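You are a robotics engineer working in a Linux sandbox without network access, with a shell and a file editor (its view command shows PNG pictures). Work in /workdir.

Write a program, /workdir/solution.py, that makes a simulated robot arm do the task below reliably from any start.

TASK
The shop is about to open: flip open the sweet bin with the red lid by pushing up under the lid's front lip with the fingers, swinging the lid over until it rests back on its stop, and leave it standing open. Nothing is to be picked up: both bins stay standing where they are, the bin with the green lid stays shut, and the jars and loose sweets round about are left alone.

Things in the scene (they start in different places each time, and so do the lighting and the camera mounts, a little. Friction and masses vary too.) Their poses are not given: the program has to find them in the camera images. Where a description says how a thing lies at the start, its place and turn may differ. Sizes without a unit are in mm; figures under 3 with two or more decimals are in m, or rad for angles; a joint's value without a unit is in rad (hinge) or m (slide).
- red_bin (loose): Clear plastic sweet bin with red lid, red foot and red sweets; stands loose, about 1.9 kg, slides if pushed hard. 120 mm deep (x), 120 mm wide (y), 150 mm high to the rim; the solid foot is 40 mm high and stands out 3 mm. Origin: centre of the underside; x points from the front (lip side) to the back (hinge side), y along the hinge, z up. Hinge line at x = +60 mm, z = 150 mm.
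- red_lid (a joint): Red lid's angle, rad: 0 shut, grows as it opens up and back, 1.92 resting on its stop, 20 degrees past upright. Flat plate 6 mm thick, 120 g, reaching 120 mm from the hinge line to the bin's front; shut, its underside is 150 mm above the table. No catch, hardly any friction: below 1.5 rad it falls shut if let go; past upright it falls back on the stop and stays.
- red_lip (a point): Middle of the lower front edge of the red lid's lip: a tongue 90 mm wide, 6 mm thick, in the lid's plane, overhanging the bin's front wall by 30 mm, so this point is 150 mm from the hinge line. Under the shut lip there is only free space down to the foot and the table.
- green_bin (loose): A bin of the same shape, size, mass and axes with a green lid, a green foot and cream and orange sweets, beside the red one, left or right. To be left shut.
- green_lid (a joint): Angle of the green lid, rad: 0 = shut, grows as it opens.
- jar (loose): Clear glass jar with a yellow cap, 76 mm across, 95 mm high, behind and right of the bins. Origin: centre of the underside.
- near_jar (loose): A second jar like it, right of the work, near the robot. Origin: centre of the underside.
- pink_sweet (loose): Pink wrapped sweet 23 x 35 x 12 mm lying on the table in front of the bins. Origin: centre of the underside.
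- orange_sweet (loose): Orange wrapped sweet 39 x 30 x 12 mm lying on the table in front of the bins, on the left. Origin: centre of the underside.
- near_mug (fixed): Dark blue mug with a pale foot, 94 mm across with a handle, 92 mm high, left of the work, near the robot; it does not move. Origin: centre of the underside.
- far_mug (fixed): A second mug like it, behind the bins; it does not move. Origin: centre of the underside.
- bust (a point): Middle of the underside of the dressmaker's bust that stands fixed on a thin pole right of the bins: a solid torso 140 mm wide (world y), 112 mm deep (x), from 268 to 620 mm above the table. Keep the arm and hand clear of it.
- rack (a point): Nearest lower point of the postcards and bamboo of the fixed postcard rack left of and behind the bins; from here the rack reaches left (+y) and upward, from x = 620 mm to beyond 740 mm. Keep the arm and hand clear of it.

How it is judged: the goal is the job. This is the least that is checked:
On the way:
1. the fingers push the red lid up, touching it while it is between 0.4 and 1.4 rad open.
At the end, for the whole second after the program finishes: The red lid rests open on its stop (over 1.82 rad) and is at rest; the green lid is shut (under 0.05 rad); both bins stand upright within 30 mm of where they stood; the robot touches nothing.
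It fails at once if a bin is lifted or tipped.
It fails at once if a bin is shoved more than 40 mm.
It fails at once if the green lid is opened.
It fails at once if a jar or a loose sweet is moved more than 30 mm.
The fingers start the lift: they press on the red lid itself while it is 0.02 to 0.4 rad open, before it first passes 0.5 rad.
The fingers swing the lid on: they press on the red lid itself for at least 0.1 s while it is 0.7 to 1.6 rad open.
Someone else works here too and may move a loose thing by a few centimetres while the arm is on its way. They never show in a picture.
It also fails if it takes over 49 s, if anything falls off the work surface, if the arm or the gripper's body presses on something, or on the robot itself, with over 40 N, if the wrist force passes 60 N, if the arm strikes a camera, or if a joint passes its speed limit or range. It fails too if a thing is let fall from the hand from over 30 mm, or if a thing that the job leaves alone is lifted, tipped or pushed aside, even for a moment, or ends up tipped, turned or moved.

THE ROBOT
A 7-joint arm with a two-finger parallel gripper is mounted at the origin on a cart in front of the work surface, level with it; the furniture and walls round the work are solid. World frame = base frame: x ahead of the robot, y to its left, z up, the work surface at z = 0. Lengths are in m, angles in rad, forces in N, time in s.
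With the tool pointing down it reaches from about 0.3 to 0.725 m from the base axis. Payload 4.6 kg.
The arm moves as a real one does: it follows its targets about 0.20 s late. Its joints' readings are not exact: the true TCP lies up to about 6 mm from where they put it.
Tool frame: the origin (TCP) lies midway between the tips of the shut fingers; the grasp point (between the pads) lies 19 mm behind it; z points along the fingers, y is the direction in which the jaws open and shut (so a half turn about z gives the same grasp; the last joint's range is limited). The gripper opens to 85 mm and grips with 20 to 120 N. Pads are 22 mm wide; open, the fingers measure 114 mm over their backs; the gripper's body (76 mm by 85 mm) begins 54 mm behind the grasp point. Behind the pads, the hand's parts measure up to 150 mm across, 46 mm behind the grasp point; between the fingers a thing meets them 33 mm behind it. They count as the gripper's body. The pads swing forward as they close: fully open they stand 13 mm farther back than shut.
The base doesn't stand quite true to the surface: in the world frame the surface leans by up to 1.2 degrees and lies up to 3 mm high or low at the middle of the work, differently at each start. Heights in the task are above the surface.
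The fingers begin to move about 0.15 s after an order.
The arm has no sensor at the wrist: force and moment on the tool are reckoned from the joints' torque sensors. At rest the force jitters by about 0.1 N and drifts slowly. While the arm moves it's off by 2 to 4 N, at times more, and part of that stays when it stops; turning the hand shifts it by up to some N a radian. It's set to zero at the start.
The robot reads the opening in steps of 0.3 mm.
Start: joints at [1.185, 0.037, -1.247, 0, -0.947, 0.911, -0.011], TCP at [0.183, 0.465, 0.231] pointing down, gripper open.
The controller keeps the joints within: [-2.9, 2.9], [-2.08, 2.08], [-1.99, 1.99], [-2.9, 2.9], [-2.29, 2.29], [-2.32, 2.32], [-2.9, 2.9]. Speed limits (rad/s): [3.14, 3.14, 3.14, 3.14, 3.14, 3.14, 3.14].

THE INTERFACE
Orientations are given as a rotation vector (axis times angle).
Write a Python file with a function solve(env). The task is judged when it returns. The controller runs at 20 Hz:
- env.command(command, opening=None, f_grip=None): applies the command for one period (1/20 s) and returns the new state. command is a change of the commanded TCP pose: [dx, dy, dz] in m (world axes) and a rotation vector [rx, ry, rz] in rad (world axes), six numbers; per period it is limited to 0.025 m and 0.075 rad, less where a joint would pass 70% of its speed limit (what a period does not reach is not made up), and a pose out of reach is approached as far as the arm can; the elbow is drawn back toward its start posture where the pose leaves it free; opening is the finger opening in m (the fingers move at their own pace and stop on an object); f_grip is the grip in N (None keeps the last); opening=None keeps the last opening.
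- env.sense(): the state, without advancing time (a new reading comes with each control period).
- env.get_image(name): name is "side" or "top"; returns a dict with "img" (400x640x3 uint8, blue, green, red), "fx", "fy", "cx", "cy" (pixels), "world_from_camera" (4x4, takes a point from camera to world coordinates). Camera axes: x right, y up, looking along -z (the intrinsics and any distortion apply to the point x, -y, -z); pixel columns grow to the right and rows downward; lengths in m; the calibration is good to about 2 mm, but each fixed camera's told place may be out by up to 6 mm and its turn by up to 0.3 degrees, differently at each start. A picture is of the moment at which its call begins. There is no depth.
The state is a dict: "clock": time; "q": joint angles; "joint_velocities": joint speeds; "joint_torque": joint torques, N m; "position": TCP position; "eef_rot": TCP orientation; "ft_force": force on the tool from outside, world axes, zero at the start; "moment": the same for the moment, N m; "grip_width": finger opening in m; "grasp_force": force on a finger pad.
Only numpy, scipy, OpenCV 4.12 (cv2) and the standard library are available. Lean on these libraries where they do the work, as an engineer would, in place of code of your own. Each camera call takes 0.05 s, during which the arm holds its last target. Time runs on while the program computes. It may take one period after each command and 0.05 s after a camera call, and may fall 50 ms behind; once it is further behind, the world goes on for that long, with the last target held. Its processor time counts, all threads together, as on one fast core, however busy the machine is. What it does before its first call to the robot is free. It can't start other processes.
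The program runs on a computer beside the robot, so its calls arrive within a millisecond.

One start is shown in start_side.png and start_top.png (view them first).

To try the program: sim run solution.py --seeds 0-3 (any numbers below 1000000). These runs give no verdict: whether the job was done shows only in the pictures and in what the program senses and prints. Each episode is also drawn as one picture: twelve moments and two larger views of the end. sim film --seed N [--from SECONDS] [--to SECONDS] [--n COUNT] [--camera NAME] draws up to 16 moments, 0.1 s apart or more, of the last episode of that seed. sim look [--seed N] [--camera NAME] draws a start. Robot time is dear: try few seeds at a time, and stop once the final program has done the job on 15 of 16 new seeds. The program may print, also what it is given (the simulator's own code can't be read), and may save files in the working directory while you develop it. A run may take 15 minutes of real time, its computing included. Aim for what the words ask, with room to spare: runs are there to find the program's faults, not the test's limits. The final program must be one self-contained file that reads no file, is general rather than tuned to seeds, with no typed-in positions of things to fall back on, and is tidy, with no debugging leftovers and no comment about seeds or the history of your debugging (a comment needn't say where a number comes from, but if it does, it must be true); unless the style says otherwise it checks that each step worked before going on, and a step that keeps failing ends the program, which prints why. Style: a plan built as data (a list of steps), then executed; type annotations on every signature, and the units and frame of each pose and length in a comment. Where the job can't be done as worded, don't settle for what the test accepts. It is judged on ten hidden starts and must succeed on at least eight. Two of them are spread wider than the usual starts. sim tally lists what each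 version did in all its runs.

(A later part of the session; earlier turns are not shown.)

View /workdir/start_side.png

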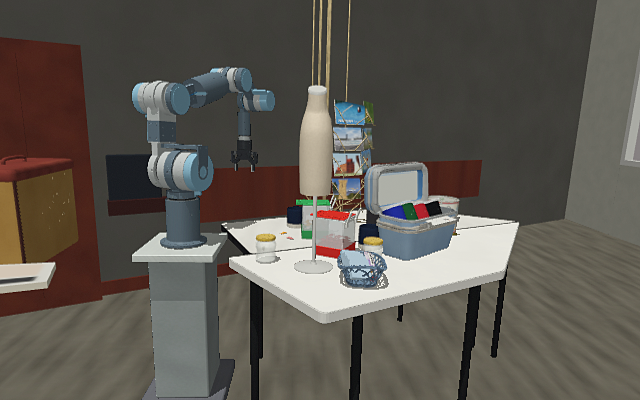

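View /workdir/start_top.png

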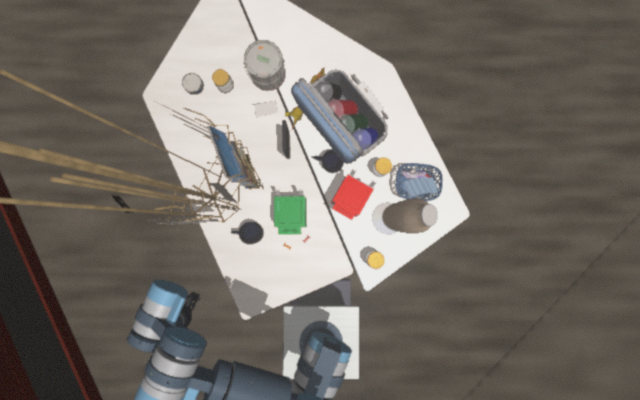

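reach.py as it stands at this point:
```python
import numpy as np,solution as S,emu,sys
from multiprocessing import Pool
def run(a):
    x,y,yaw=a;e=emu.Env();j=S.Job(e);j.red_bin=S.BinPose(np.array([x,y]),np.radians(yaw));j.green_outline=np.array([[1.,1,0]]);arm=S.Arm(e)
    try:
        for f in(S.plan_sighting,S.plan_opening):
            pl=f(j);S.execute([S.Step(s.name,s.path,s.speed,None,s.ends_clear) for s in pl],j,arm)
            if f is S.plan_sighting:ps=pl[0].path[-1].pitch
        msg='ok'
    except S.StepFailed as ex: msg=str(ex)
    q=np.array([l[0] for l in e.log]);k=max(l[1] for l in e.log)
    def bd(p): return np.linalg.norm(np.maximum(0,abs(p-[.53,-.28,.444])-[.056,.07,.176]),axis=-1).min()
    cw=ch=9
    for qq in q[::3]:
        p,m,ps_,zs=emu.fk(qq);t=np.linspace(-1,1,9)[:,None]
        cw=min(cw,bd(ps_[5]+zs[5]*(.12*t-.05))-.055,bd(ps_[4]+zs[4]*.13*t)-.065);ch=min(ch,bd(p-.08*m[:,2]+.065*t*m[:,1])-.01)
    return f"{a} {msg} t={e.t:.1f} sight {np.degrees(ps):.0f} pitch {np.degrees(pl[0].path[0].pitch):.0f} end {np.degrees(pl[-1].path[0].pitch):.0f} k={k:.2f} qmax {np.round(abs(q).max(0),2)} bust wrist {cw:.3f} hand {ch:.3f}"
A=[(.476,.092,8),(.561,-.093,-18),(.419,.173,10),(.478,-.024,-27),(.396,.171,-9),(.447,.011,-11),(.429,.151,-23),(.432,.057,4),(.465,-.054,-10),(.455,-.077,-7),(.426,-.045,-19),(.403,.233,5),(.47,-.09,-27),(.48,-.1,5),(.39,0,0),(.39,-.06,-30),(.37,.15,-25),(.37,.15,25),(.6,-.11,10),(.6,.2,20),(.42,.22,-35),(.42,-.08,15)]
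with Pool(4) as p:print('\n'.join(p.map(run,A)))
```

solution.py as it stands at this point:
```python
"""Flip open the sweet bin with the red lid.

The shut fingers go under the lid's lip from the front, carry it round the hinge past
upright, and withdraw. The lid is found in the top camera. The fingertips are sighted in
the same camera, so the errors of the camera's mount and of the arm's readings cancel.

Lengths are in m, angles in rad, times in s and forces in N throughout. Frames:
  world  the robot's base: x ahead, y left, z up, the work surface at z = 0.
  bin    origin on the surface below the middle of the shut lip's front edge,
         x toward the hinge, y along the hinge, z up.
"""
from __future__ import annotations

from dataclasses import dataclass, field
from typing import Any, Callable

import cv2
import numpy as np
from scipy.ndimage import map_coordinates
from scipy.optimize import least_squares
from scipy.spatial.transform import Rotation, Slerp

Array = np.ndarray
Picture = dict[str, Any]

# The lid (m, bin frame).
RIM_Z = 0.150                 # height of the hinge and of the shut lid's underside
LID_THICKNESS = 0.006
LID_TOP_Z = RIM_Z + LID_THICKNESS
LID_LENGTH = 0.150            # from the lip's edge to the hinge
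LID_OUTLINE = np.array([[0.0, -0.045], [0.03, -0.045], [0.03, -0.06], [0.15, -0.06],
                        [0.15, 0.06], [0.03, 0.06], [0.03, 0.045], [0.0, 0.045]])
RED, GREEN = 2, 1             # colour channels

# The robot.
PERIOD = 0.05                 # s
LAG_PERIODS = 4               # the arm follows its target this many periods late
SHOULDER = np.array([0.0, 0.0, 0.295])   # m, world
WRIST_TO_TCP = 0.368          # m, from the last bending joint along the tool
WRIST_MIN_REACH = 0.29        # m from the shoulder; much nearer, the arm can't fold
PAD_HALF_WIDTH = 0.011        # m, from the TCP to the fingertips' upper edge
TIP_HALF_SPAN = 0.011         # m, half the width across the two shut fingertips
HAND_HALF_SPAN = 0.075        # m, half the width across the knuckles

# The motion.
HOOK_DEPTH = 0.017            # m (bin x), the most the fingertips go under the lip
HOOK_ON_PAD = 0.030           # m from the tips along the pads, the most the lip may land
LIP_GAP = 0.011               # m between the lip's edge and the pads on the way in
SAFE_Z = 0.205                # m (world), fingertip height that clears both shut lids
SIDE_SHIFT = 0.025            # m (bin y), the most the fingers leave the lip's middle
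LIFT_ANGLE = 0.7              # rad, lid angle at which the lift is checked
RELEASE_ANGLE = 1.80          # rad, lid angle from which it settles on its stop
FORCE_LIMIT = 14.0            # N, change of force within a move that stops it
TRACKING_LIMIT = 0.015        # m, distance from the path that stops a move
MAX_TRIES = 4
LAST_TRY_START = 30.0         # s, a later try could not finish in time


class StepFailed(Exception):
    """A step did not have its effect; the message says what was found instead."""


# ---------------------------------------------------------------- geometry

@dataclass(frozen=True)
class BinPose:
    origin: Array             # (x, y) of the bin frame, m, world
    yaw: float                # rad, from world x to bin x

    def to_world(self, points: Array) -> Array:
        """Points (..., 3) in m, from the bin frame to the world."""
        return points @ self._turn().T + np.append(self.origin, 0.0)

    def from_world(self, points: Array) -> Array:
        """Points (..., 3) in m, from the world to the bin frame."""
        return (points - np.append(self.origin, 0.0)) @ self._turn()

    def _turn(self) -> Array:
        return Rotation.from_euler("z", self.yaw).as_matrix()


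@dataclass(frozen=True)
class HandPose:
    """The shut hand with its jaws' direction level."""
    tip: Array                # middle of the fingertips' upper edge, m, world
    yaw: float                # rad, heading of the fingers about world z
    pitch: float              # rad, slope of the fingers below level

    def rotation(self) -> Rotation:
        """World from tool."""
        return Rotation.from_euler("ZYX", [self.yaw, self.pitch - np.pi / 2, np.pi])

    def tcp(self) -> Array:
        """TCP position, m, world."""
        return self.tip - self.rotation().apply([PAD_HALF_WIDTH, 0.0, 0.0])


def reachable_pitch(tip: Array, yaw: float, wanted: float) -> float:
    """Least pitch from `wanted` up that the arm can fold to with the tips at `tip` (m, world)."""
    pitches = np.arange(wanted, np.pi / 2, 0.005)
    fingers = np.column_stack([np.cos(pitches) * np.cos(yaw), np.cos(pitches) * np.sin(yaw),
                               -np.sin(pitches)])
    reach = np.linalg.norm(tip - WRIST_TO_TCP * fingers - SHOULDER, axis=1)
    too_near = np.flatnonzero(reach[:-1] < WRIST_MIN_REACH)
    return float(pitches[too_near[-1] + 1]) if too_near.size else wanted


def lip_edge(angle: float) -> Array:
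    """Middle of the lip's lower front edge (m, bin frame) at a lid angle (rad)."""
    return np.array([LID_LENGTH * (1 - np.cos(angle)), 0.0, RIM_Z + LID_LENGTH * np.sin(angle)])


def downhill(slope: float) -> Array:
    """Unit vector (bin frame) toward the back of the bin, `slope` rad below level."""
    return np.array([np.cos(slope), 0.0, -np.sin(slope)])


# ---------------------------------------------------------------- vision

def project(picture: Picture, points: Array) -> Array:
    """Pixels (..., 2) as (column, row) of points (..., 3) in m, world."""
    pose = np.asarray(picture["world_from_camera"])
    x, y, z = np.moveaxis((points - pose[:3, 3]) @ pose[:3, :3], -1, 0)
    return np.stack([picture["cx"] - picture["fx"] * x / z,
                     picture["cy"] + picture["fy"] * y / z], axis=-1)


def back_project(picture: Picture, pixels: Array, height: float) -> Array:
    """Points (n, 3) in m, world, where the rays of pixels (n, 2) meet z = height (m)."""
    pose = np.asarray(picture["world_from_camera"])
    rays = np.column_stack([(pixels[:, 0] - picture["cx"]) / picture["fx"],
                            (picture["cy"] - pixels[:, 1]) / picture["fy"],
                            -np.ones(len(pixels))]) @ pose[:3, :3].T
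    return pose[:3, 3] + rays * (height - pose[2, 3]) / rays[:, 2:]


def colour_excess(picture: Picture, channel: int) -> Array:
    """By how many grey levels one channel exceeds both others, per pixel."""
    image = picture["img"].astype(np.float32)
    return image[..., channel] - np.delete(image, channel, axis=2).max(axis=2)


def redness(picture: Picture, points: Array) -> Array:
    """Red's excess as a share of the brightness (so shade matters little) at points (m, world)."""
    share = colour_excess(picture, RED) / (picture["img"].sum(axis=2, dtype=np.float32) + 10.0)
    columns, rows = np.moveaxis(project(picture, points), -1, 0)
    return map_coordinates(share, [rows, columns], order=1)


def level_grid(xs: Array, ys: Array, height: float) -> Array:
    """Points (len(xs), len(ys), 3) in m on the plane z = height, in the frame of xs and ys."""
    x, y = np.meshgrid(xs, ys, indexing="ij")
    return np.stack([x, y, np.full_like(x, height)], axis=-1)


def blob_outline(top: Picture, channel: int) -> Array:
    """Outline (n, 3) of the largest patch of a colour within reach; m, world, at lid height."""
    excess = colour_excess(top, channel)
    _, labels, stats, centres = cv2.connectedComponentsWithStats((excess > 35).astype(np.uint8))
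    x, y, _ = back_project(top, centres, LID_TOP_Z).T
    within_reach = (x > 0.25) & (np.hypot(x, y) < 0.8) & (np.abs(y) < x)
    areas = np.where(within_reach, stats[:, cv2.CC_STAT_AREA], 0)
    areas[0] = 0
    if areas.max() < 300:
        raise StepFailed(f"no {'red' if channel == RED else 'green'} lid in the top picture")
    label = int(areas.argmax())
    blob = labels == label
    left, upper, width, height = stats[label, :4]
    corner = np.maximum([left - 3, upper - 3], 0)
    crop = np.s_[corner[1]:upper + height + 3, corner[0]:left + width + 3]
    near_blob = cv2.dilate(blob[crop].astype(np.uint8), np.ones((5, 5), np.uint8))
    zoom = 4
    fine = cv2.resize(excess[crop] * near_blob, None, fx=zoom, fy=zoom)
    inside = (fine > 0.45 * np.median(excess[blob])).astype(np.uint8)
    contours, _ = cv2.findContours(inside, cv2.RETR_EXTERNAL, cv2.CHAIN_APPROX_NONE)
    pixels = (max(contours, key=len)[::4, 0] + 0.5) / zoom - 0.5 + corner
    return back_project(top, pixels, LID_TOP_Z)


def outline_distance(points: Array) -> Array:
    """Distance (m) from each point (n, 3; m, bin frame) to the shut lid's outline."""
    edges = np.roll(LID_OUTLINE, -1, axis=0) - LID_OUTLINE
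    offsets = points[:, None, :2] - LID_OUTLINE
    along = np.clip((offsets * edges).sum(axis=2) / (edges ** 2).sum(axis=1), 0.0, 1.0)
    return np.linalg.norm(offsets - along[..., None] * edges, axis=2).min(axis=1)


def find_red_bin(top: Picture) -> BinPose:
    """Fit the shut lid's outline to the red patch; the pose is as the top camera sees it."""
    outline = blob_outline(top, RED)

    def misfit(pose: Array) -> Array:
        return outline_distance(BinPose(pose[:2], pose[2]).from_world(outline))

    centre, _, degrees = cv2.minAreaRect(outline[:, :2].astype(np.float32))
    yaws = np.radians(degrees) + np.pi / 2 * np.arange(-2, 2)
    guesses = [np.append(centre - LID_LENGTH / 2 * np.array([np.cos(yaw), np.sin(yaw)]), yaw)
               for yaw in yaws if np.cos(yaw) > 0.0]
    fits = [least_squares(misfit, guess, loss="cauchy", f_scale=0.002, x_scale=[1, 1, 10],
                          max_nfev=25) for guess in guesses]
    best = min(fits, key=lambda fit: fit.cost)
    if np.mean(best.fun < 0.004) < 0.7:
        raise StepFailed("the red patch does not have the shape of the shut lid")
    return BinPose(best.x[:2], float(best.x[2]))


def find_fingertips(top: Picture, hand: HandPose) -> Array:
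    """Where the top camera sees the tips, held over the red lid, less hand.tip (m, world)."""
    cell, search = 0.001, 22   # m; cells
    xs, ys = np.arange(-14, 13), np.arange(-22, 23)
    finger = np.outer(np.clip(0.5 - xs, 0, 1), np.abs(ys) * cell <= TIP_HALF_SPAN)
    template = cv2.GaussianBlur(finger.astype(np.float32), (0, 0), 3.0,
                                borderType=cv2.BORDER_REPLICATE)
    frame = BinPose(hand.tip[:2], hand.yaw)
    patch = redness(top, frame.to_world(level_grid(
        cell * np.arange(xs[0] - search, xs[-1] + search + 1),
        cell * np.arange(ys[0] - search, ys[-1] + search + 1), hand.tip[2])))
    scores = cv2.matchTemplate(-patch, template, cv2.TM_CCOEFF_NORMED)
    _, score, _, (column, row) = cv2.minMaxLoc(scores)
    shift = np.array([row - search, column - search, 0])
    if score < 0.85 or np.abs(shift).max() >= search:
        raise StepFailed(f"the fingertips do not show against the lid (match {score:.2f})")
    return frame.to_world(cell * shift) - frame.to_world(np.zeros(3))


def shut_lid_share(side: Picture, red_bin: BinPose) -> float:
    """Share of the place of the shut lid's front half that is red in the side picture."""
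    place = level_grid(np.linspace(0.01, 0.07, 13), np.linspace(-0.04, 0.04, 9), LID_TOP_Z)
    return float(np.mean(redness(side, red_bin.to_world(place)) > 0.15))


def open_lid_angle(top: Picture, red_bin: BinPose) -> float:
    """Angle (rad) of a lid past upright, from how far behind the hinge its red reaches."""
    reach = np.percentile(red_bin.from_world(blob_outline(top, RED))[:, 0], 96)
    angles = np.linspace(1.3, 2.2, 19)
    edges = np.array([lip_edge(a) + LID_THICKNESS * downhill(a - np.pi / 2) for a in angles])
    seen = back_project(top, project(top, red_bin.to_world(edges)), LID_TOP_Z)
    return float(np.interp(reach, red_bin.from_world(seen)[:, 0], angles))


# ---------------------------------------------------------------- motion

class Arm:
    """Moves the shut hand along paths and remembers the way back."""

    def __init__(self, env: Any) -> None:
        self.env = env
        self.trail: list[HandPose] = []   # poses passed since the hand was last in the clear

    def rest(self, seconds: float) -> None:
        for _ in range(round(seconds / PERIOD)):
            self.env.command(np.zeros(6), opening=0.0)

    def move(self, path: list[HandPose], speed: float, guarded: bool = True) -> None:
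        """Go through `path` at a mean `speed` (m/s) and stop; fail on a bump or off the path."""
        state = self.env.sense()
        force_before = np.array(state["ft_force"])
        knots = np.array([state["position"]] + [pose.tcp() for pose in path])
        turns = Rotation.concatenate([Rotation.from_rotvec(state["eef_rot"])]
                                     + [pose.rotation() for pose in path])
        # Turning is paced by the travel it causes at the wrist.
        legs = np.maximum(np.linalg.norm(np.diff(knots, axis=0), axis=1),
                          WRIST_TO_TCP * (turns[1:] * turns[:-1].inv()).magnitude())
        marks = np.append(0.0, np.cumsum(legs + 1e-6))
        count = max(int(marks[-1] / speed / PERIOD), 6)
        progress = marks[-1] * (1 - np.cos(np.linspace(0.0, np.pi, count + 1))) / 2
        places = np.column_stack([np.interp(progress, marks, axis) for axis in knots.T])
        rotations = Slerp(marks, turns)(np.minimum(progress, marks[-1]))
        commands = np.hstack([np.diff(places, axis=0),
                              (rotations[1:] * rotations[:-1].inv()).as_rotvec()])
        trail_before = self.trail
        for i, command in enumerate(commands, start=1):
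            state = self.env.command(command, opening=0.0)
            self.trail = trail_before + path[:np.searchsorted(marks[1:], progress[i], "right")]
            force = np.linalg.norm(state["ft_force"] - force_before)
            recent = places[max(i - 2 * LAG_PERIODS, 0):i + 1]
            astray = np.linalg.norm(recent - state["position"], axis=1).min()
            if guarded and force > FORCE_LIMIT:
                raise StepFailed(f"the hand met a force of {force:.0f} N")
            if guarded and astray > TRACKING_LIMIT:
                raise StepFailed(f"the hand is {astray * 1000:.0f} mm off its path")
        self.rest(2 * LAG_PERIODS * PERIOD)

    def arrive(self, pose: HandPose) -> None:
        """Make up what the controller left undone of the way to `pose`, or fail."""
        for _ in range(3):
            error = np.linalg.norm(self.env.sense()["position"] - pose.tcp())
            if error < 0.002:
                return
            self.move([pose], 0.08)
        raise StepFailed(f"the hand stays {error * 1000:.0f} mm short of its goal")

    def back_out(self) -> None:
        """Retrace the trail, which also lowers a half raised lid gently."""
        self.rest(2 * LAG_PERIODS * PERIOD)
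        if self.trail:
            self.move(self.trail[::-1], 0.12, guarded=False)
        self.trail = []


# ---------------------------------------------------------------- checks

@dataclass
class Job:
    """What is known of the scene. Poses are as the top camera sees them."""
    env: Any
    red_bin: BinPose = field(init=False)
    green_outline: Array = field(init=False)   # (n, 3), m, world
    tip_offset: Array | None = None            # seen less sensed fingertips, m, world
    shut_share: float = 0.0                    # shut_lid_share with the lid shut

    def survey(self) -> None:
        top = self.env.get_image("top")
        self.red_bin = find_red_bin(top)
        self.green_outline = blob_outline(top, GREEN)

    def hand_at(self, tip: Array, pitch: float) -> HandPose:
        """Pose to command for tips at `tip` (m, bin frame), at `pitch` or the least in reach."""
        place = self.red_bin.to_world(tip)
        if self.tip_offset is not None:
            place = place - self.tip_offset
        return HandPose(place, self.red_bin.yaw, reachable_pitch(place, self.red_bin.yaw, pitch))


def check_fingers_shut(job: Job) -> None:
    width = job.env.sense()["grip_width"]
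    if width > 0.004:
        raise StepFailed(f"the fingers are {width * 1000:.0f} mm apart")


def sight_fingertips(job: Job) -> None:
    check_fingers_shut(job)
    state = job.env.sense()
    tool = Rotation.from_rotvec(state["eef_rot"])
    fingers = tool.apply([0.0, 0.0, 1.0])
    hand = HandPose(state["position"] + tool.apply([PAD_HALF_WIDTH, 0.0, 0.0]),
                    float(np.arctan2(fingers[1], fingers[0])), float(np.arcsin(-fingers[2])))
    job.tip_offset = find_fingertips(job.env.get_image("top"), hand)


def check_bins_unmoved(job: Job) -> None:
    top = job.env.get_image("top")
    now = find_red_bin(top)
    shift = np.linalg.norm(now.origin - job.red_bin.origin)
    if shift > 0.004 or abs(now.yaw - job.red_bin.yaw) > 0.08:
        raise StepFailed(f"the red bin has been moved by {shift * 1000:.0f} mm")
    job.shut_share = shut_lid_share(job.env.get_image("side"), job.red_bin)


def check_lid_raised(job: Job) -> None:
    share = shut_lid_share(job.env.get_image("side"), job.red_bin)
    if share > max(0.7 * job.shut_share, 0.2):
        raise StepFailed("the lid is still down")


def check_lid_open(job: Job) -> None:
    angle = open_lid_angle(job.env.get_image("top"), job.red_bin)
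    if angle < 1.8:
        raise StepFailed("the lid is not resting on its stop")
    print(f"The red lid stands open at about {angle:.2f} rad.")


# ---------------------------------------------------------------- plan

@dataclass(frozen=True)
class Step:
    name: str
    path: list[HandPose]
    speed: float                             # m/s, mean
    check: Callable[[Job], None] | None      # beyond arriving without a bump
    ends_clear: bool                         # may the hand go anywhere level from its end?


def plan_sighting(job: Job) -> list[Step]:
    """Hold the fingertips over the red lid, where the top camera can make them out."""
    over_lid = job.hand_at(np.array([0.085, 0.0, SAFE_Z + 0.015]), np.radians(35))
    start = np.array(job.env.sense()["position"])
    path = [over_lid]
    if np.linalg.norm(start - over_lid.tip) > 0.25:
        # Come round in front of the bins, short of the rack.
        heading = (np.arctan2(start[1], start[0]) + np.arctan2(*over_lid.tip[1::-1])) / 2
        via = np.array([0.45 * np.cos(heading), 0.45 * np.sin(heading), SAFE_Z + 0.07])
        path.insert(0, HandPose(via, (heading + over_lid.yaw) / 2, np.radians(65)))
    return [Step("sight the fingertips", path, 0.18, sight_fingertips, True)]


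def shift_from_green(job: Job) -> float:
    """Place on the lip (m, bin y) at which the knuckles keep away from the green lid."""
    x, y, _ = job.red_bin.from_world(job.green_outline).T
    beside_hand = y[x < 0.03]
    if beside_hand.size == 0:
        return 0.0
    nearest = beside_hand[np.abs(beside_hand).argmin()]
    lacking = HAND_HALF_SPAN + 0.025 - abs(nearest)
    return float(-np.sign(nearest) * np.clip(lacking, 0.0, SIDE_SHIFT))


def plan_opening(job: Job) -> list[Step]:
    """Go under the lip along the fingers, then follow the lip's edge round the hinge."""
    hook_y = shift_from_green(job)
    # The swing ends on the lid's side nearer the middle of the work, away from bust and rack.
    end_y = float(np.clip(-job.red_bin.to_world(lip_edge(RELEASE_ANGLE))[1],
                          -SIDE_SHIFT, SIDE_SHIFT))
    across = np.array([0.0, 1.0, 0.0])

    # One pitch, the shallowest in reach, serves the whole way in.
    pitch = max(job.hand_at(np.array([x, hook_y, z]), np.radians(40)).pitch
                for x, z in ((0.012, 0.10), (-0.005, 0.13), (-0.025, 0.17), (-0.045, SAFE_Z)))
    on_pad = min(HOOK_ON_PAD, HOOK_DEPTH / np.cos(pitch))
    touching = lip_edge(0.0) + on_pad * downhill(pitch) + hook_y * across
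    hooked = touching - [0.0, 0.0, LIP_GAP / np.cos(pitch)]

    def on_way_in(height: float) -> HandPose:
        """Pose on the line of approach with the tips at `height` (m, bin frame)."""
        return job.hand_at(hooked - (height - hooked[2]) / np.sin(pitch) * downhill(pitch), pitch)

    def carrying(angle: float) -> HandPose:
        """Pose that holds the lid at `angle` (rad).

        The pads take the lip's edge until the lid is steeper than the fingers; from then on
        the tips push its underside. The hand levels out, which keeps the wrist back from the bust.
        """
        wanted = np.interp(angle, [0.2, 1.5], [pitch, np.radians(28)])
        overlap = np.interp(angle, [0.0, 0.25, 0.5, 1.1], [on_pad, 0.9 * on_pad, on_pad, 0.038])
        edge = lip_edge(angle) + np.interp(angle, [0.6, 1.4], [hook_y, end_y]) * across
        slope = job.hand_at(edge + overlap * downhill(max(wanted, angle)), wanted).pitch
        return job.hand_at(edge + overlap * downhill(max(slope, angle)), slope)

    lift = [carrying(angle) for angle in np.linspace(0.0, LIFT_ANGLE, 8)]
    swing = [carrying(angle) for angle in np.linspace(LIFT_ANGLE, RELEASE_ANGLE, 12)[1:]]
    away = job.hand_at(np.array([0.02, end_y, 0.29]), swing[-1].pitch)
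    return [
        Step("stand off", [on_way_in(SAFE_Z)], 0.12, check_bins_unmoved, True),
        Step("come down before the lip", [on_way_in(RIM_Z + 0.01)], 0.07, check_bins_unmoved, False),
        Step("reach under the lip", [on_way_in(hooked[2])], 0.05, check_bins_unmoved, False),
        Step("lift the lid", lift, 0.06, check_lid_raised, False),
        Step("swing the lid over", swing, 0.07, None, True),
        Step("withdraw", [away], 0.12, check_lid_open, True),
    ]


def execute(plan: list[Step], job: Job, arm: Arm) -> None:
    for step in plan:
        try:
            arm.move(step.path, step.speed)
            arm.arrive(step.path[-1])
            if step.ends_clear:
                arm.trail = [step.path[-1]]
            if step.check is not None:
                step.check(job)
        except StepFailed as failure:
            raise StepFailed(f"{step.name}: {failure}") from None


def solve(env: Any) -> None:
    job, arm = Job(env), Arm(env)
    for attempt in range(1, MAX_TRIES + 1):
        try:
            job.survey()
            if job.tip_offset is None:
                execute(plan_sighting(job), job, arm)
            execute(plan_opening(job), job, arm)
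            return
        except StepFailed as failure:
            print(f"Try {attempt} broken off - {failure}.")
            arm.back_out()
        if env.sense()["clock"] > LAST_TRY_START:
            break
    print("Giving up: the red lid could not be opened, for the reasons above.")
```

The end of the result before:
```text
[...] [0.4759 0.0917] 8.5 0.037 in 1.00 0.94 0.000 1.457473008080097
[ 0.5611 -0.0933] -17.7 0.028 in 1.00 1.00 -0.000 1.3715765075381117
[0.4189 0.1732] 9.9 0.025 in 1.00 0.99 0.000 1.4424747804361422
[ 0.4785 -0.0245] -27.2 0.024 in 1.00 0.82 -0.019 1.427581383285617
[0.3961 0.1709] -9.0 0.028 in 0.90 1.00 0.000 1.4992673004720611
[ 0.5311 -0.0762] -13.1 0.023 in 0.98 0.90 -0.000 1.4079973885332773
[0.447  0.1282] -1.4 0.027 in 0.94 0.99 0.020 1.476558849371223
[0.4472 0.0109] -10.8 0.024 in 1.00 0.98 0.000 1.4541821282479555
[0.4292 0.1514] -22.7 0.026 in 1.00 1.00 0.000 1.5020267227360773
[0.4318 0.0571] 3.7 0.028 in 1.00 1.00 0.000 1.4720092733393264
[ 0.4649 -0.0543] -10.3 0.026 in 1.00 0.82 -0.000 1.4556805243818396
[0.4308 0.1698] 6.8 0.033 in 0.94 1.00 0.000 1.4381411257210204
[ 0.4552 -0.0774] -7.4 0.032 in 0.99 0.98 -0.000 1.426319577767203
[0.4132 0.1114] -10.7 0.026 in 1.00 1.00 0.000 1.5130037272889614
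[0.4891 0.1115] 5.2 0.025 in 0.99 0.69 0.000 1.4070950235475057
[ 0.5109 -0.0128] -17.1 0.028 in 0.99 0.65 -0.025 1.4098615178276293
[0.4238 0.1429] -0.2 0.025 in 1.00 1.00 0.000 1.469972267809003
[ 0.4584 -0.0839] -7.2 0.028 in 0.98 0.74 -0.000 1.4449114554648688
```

```bash
cd /workdir; python3 - <<'E'
s=open('solution.py').read()
s=s.replace("WRIST_MIN_REACH = 0.29        # m from the shoulder; much nearer, the arm can't fold\n","WRIST_TIGHT = 0.29            # m from the shoulder; much nearer, the arm can't fold\nWRIST_EASY = 0.33             # m from the shoulder, with room to spare in the joints\n")
s=s.replace("    too_near = np.flatnonzero(reach[:-1] < WRIST_MIN_REACH)","    # Only under the lip is a shallow hand worth folding the arm tightly for.\n    least_reach = np.interp(tip[2], [0.17, 0.24], [WRIST_TIGHT, WRIST_EASY])\n    too_near = np.flatnonzero(reach[:-1] < least_reach)")
s=s.replace("for x, z in ((0.012, 0.10), (-0.005, 0.13), (-0.025, 0.17), (-0.045, SAFE_Z)))","for x, z in ((0.012, 0.10), (-0.005, 0.13), (-0.025, 0.17)))")
s=s.replace("SIDE_SHIFT = 0.025            # m (bin y), the most the fingers leave the lip's middle\n","HOOK_SHIFT = 0.025            # m (bin y), the most the fingers leave the middle of the lip\nSWING_SHIFT = 0.035           # m (bin y), the same on the wider plate behind the lip\n")
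s=s.replace("0.0, SIDE_SHIFT))","0.0, HOOK_SHIFT))").replace("-SIDE_SHIFT, SIDE_SHIFT","-SWING_SHIFT, SWING_SHIFT")
open('solution.py','w').write(s)
E
OMP_NUM_THREADS=1 python3 reach.py
cat > devtail.py <<'E'

_solve=solve
def solve(env):
    import pickle,time,os
    rec={'s':[],'im':[],'ev':[]}
    class W:
        def sense(s): return env.sense()
        def command(s,c,**k):
            r=env.command(c,**k);rec['s'].append((np.array(c),r));return r
        def get_image(s,n):
            st=env.sense();r=env.get_image(n);rec['im'].append((n,st,r));return r
    g=globals()
    def wrap(n,f):
        o=g[n]
        def h(*a):
            r=o(*a);print('%.1f'%env.sense()['clock'],n,f(r));rec['ev'].append((n,len(rec['im'])-1,f(r)));return r
        g[n]=h
    wrap('find_red_bin',lambda b:(b.origin.round(4).tolist(),round(float(np.degrees(b.yaw)),1)))
    wrap('find_fingertips',lambda r:r.round(4).tolist());wrap('shut_lid_share',lambda r:round(r,2))
    try:_solve(W())
    finally:
        W().get_image('top');W().get_image('side')
        fn=f'/workdir/data/r{time.time():.2f}_{os.getpid()}.pkl';pickle.dump(rec,open(fn,'wb'));print(fn)
E
cat solution.py devtail.py > dev.py; sim run dev.py --seeds 0-1
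```

```text
(0.476, 0.092, 8) ok t=14.7 sight 38 pitch 56 end 41 k=0.69 qmax [1.18 0.86 1.99 0.4  1.78 0.92 0.46] bust wrist 0.118 hand 0.189
(0.561, -0.093, -18) ok t=17.7 sight 35 pitch 48 end 28 k=0.96 qmax [1.18 0.75 1.99 1.07 2.25 1.64 1.43] bust wrist 0.037 hand 0.042
(0.419, 0.173, 10) ok t=14.3 sight 42 pitch 57 end 45 k=0.74 qmax [1.18 0.9  1.99 1.07 1.94 1.36 1.29] bust wrist 0.187 hand 0.277
(0.478, -0.024, -27) ok t=15.7 sight 35 pitch 51 end 32 k=0.60 qmax [1.18 0.74 1.99 1.14 2.06 1.   1.57] bust wrist 0.174 hand 0.104
(0.396, 0.171, -9) ok t=14.7 sight 38 pitch 52 end 42 k=0.67 qmax [1.45 0.73 1.99 1.11 1.98 0.93 1.57] bust wrist 0.310 hand 0.256
(0.447, 0.011, -11) ok t=15.2 sight 42 pitch 58 end 43 k=0.93 qmax [1.18 0.81 1.99 1.26 2.12 1.42 1.6 ] bust wrist 0.139 hand 0.145
(0.429, 0.151, -23) ok t=15.4 sight 35 pitch 40 end 31 k=0.48 qmax [1.59 0.65 1.99 1.13 1.89 0.91 1.97] bust wrist 0.343 hand 0.220
(0.432, 0.057, 4) ok t=14.7 sight 45 pitch 60 end 47 k=0.59 qmax [1.18 0.97 1.99 0.24 1.75 0.91 0.47] bust wrist 0.151 hand 0.160
(0.465, -0.054, -10) ok t=15.6 sight 40 pitch 57 end 42 k=0.89 qmax [1.18 0.84 1.99 1.05 1.89 1.3  1.26] bust wrist 0.105 hand 0.079
(0.455, -0.077, -7) ok t=15.4 sight 42 pitch 58 end 44 k=0.57 qmax [1.18 0.91 1.99 0.25 1.75 0.93 0.51] bust wrist 0.115 hand 0.057
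(0.426, -0.045, -19) ok t=15.5 sight 45 pitch 60 end 44 k=0.56 qmax [1.18 0.83 1.99 1.2  2.07 1.31 1.56] bust wrist 0.144 hand 0.094
(0.403, 0.233, 5) ok t=14.3 sight 36 pitch 52 end 41 k=0.80 qmax [1.41 0.75 1.99 1.21 2.07 1.21 1.61] bust wrist 0.331 hand 0.338
(0.47, -0.09, -27) ok t=16.0 sight 37 pitch 54 end 37 k=0.59 qmax [1.18 0.78 1.99 1.15 1.91 0.94 1.51] bust wrist 0.115 hand 0.038
(0.48, -0.1, 5) ok t=15.3 sight 35 pitch 53 end 40 k=0.66 qmax [1.18 0.88 1.99 1.1  1.97 1.1  1.39] bust wrist 0.093 hand 0.035
(0.39, 0, 0) ok t=15.1 sight 50 pitch 66 end 51 k=0.48 qmax [1.18 1.07 1.99 0.23 1.78 0.91 0.48] bust wrist 0.162 hand 0.135
(0.39, -0.06, -30) ok t=16.0 sight 48 pitch 63 end 44 k=0.49 qmax [1.18 0.85 1.99 1.03 1.9  0.91 1.43] bust wrist 0.147 hand 0.064
(0.37, 0.15, -25) ok t=15.5 sight 35 pitch 40 end 35 k=0.50 qmax [1.75 0.67 1.99 1.03 1.99 0.91 2.11] bust wrist 0.346 hand 0.223
(0.37, 0.15, 25) ok t=14.1 sight 49 pitch 65 end 49 k=0.66 qmax [1.18 1.03 1.99 0.5  1.77 0.91 0.62] bust wrist 0.179 hand 0.261
(0.6, -0.11, 10) ok t=15.9 sight 35 pitch 40 end 28 k=0.67 qmax [1.18 0.77 1.99 1.04 1.75 0.91 1.44] bust wrist 0.035 hand 0.013
(0.6, 0.2, 20) ok t=15.2 sight 35 pitch 41 end 28 k=0.73 qmax [1.18 0.68 1.99 0.61 1.62 0.91 0.71] bust wrist 0.107 hand 0.287
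(0.42, 0.22, -35) ok t=15.7 sight 35 pitch 40 end 28 k=0.33 qmax [1.48 0.49 1.99 1.07 1.14 0.91 2.02] bust wrist 0.415 hand 0.282
(0.42, -0.08, 15) ok t=14.9 sight 42 pitch 56 end 45 k=0.74 qmax [1.18 0.91 1.99 0.98 1.88 0.91 1.34] bust wrist 0.116 hand 0.065
seed 0: ran (31.5 s)
  peaks (forces smoothed over 0.04 s; joint_speed as a share of its limit): {'wrist_N': 0.54, 'joint_speed': 0.55}
  printed:
    0.1 find_red_bin ([0.5611, -0.0933], -17.7)
    5.2 find_fingertips [-0.0003, -0.0041, 0.0]
    7.0 find_red_bin ([0.5611, -0.0926], -17.9)
    7.1 shut_lid_share 1.0
    8.6 find_red_bin ([0.5611, -0.0926], -17.9)
    8.6 shut_lid_share 1.0
    Try 1 broken off - reach under the lip: the hand stays 5 mm short of its goal.
    14.2 find_red_bin ([0.5612, -0.0925], -18.0)
    15.0 find_red_bin ([0.5612, -0.0925], -18.0)
    15.1 shut_lid_share 1.0
    16.5 find_red_bin ([0.5612, -0.0924], -18.1)
    16.6 shut_lid_share 1.0
    Try 2 broken off - reach under the lip: the hand stays 5 mm short of its goal.
    22.2 find_red_bin ([0.5611, -0.0926], -17.9)
    22.9 find_red_bin ([0.5612, -0.0925], -18.0)
    23.0 shut_lid_share 1.0
    24.4 find_red_bin ([0.5611, -0.0926], -17.9)
    24.5 shut_lid_share 1.0
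    Try 3 broken off - reach under the lip: the hand stays 5 mm short of its goal.
    Giving up: the red lid could not be opened, for the reasons above.
    /workdir/data/r1799215583.91_1460.pkl
seed 1: ran (19.0 s)
  peaks (forces smoothed over 0.04 s; joint_speed as a share of its limit): {'wrist_N': 1.34, 'joint_speed': 0.41}
  printed:
    0.1 find_red_bin ([0.4759, 0.0917], 8.5)
    3.9 find_fingertips [-0.0065, 0.0031, 0.0]
    5.5 find_red_bin ([0.4758, 0.0916], 8.6)
    5.5 shut_lid_share 0.94
    6.8 find_red_bin ([0.4758, 0.0917], 8.5)
    6.8 shut_lid_share 0.94
    8.5 find_red_bin ([0.4758, 0.0917], 8.5)
    8.6 shut_lid_share 0.94
    11.1 shut_lid_share 0.54
    Try 1 broken off - withdraw: the lid is not resting on its stop.
    Try 2 broken off - the red patch does not have the shape of the shut lid.
    Try 3 broken off - the red patch does not have the shape of the shut lid.
    Try 4 broken off - the red patch does not have the shape of the shut lid.
    Giving up: the red lid could not be opened, for the reasons above.
    /workdir/data/r1799215573.37_1461.pkl
seed 0 drawn, picture: /workdir/pics/film_21_0.png
seed 1 drawn, picture: /workdir/pics/film_21_1.png
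2 run
```

View /workdir/pics/film_21_1.png

```bash
cd /workdir; cat > show.py <<'E'
import pickle,sys,cv2,numpy as np,solution as S
np.set_printoptions(precision=3,suppress=True,linewidth=170)
r=pickle.load(open(sys.argv[1],'rb'))
b=S.find_red_bin(r['im'][0][2]);ims=[]
for n,st,c in r['im'][:15]:
    u=S.project(c,b.to_world(np.array([.06,0,.17]))).astype(int)
    im=cv2.resize(c['img'][u[1]-45:u[1]+45,u[0]-45:u[0]+45],None,fx=4,fy=4,interpolation=cv2.INTER_CUBIC)
    cv2.putText(im,'%.1f'%st['clock'],(5,20),0,.7,(255,0,0),2);ims.append(im)
while len(ims)%5:ims.append(ims[0]*0)
cv2.imwrite('m.png',np.vstack([np.hstack(ims[i:i+5]) for i in range(0,len(ims),5)]))
E
python3 show.py data/r1799215573.37_1461.pkl
python3 - <<'E'
import pickle,numpy as np
np.set_printoptions(precision=3,suppress=True,linewidth=170)
r=pickle.load(open('/workdir/data/r1799215583.91_1460.pkl','rb'))
p=r['s'][0][1]['position']+np.cumsum([c[:3] for c,s in r['s']],0)
for i in range(0,260,5):
    s=r['s'][i][1];print('%.2f'%s['clock'],s['position'],p[i]-s['position'],s['q'],s['ft_force'].round(1))
E
```

View /workdir/m.png

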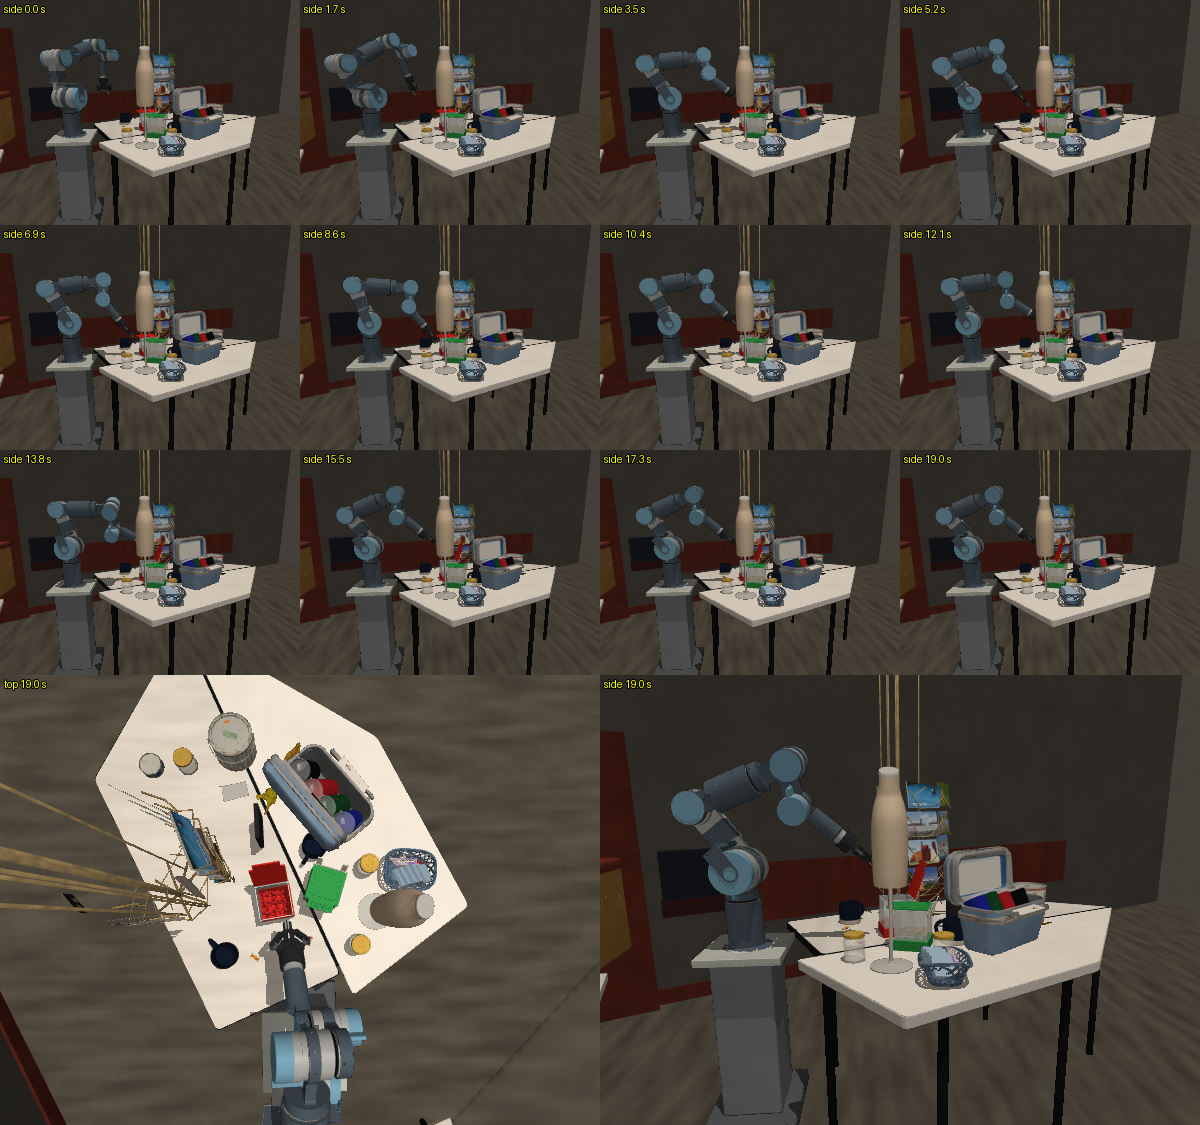

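```text
0.10 [0.183 0.465 0.231] [ 0. -0.  0.] [ 1.185  0.037 -1.247  0.    -0.947  0.911 -0.011] [ 0.1 -0.1  0.1]
0.35 [0.184 0.465 0.232] [ 0.003 -0.005  0.   ] [ 1.184  0.032 -1.251 -0.    -0.947  0.908 -0.008] [-1.  -1.   0.1]
0.60 [0.189 0.458 0.233] [ 0.007 -0.009  0.001] [ 1.175  0.007 -1.273 -0.008 -0.957  0.892  0.01 ] [-0.3  0.3 -1.5]
0.85 [0.2   0.445 0.235] [ 0.011 -0.014  0.002] [ 1.157 -0.042 -1.314 -0.021 -0.974  0.863  0.046] [0.6 0.4 0.4]
1.10 [0.216 0.425 0.238] [ 0.014 -0.018  0.003] [ 1.131 -0.111 -1.371 -0.041 -0.997  0.823  0.098] [-0.   0.4 -0.7]
1.35 [0.236 0.4   0.242] [ 0.018 -0.022  0.003] [ 1.097 -0.196 -1.437 -0.069 -1.024  0.776  0.165] [ 0.1 -0.6 -0.2]
1.60 [0.26  0.37  0.247] [ 0.02  -0.026  0.004] [ 1.055 -0.289 -1.509 -0.103 -1.054  0.724  0.245] [ 1.4  1.4 -0.9]
1.85 [0.288 0.336 0.252] [ 0.022 -0.029  0.004] [ 1.006 -0.385 -1.579 -0.143 -1.082  0.672  0.335] [ 1.7 -0.8  0.1]
2.10 [0.318 0.299 0.258] [ 0.024 -0.03   0.004] [ 0.951 -0.474 -1.645 -0.188 -1.107  0.622  0.433] [ 0.9 -1.  -0.3]
2.35 [0.35  0.259 0.264] [ 0.025 -0.032  0.005] [ 0.889 -0.551 -1.703 -0.235 -1.124  0.574  0.536] [ 2.5 -2.7 -0.8]
2.60 [0.385 0.216 0.268] [ 0.03  -0.041 -0.005] [ 0.815 -0.616 -1.762 -0.283 -1.132  0.519  0.618] [ 2.1 -2.1  0.3]
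2.85 [0.426 0.163 0.26 ] [ 0.031 -0.042 -0.007] [ 0.705 -0.686 -1.856 -0.326 -1.133  0.424  0.604] [ 1.9 -3.6  1.3]
3.10 [0.467 0.109 0.251] [ 0.029 -0.041 -0.007] [ 0.578 -0.72  -1.934 -0.353 -1.145  0.284  0.566] [ 2.2 -2.7  1.9]
3.35 [0.506 0.058 0.243] [ 0.027 -0.038 -0.007] [ 0.453 -0.695 -1.968 -0.372 -1.196  0.088  0.54 ] [ 1.5 -3.9  2.3]
3.60 [0.54  0.011 0.234] [ 0.024 -0.033 -0.007] [ 0.34  -0.63  -1.978 -0.389 -1.243 -0.111  0.531] [ 1.2 -4.4  1. ]
3.85 [ 0.571 -0.03   0.227] [ 0.02  -0.028 -0.006] [ 0.249 -0.554 -1.982 -0.412 -1.259 -0.272  0.543] [ 0.6 -4.1  3.4]
4.10 [ 0.596 -0.064  0.221] [ 0.017 -0.021 -0.004] [ 0.183 -0.482 -1.983 -0.447 -1.251 -0.387  0.577] [ 1.4 -3.8  2.4]
4.35 [ 0.616 -0.09   0.216] [ 0.012 -0.015 -0.003] [ 0.14  -0.42  -1.983 -0.491 -1.228 -0.461  0.624] [ 0.4 -4.5  0.7]
4.60 [ 0.629 -0.107  0.213] [ 0.006 -0.008 -0.002] [ 0.117 -0.376 -1.984 -0.532 -1.208 -0.504  0.671] [ 1.  -3.5  3.1]
4.85 [ 0.635 -0.115  0.212] [ 0.001 -0.002 -0.001] [ 0.107 -0.354 -1.984 -0.556 -1.197 -0.523  0.698] [ 1.1 -4.   2.5]
5.10 [ 0.636 -0.117  0.211] [ 0. -0. -0.] [ 0.106 -0.35  -1.984 -0.56  -1.195 -0.527  0.704] [ 0.5 -3.5  2.3]
5.40 [ 0.636 -0.117  0.211] [-0.008  0.003 -0.001] [ 0.106 -0.351 -1.984 -0.56  -1.197 -0.528  0.703] [ 1.1 -3.8  2.4]
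5.65 [ 0.621 -0.112  0.21 ] [-0.022  0.008 -0.002] [ 0.114 -0.378 -1.984 -0.53  -1.249 -0.535  0.677] [ 1.4 -4.2  2.8]
5.90 [ 0.588 -0.101  0.207] [-0.033  0.011 -0.003] [ 0.136 -0.435 -1.984 -0.48  -1.359 -0.547  0.636] [ 1.  -5.5  3.1]
6.15 [ 0.545 -0.086  0.204] [-0.033  0.011 -0.003] [ 0.171 -0.503 -1.985 -0.437 -1.494 -0.556  0.609] [ 2.9 -2.9  3.3]
6.40 [ 0.506 -0.072  0.2  ] [-0.023  0.008 -0.002] [ 0.211 -0.561 -1.985 -0.41  -1.612 -0.558  0.601] [ 1.9 -4.4  2.7]
6.65 [ 0.482 -0.064  0.198] [-0.007  0.002 -0.001] [ 0.239 -0.595 -1.985 -0.398 -1.68  -0.556  0.603] [ 2.1 -3.5  2.3]
6.90 [ 0.476 -0.062  0.198] [-0.001  0.    -0.   ] [ 0.246 -0.603 -1.986 -0.396 -1.695 -0.555  0.605] [ 1.4 -3.   2.4]
7.25 [ 0.475 -0.062  0.197] [ 0.003 -0.001 -0.002] [ 0.247 -0.603 -1.986 -0.396 -1.699 -0.556  0.606] [ 1.5 -3.3  1.3]
7.50 [ 0.482 -0.063  0.192] [ 0.011 -0.004 -0.01 ] [ 0.252 -0.559 -1.986 -0.417 -1.737 -0.648  0.636] [ 2.7 -3.   3.3]
7.75 [ 0.498 -0.069  0.177] [ 0.014 -0.004 -0.013] [ 0.269 -0.431 -1.988 -0.494 -1.841 -0.89   0.739] [ 2.3 -3.6  2.3]
8.00 [ 0.515 -0.078  0.161] [ 0.01  -0.    -0.008] [ 0.297 -0.237 -1.989 -0.651 -2.011 -1.237  0.943] [ 1.1 -3.6  3.2]
8.25 [ 0.524 -0.082  0.154] [ 0.002  0.004 -0.003] [ 0.306 -0.055 -1.991 -0.838 -2.223 -1.587  1.163] [ 0.5 -4.9  3.6]
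8.50 [ 0.526 -0.078  0.152] [ 0.  0. -0.] [ 0.306 -0.018 -1.991 -0.871 -2.266 -1.662  1.21 ] [ 1.7 -4.   3.3]
8.85 [ 0.528 -0.078  0.151] [ 0.003 -0.002 -0.004] [ 0.306 -0.007 -1.991 -0.884 -2.274 -1.68   1.226] [ 1.3 -3.5  3.2]
9.10 [ 0.535 -0.08   0.146] [ 0.008 -0.003 -0.008] [ 0.305  0.026 -1.992 -0.928 -2.261 -1.688  1.275] [ 0.6 -4.2  2.1]
9.35 [ 0.548 -0.085  0.136] [ 0.009 -0.003 -0.011] [ 0.304  0.069 -1.992 -0.993 -2.206 -1.66   1.348] [ 3.1 -3.2  2.2]
9.60 [ 0.562 -0.089  0.125] [ 0.006 -0.002 -0.01 ] [ 0.304  0.104 -1.992 -1.049 -2.13  -1.602  1.411] [ 0.8 -4.6  3.2]
9.85 [ 0.572 -0.092  0.118] [-0.001 -0.    -0.006] [ 0.304  0.121 -1.992 -1.08  -2.073 -1.555  1.446] [ 2.3 -4.   3.8]
10.10 [ 0.574 -0.093  0.116] [-0.003  0.001 -0.004] [ 0.304  0.12  -1.992 -1.078 -2.049 -1.529  1.444] [ 0.9 -4.2  4.1]
10.35 [ 0.574 -0.093  0.116] [-0.005  0.001 -0.005] [ 0.304  0.119 -1.992 -1.076 -2.046 -1.525  1.442] [ 1.3 -4.6  3.9]
10.60 [ 0.574 -0.093  0.116] [-0.006  0.001 -0.007] [ 0.305  0.119 -1.992 -1.076 -2.046 -1.525  1.442] [ 1.4 -4.1  3.9]
10.85 [ 0.574 -0.092  0.116] [-0.006  0.001 -0.007] [ 0.305  0.119 -1.992 -1.076 -2.046 -1.526  1.442] [ 1.2 -4.   4.2]
11.10 [ 0.574 -0.092  0.117] [-0.009  0.001 -0.01 ] [ 0.305  0.119 -1.992 -1.076 -2.047 -1.526  1.442] [ 1.2 -4.2  3.8]
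11.35 [ 0.574 -0.092  0.117] [-0.009  0.001 -0.011] [ 0.305  0.119 -1.992 -1.076 -2.048 -1.527  1.443] [ 0.7 -4.1  3.3]
11.60 [ 0.574 -0.092  0.117] [-0.009  0.001 -0.011] [ 0.305  0.119 -1.992 -1.076 -2.048 -1.527  1.443] [ 0.7 -4.1  3.3]
11.85 [ 0.574 -0.092  0.117] [-0.012  0.001 -0.014] [ 0.305  0.119 -1.992 -1.076 -2.048 -1.528  1.443] [ 0.8 -4.1  3.3]
12.10 [ 0.574 -0.093  0.117] [-0.012  0.001 -0.014] [ 0.305  0.119 -1.992 -1.076 -2.048 -1.528  1.443] [ 0.9 -4.3  3.1]
12.35 [ 0.574 -0.093  0.116] [-0.012  0.002 -0.014] [ 0.305  0.119 -1.992 -1.076 -2.048 -1.528  1.443] [ 0.7 -3.7  3.2]
12.60 [ 0.574 -0.093  0.116] [-0.012  0.002 -0.014] [ 0.305  0.119 -1.992 -1.076 -2.048 -1.528  1.443] [ 1.  -3.7  3.2]
12.85 [ 0.574 -0.093  0.116] [-0.016  0.003 -0.016] [ 0.304  0.119 -1.992 -1.076 -2.048 -1.528  1.443] [ 0.9 -3.6  3.1]
13.10 [ 0.566 -0.091  0.124] [-0.033  0.008 -0.002] [ 0.299  0.105 -1.98  -1.032 -2.103 -1.573  1.386] [ 2.4 -3.   1.6]
```

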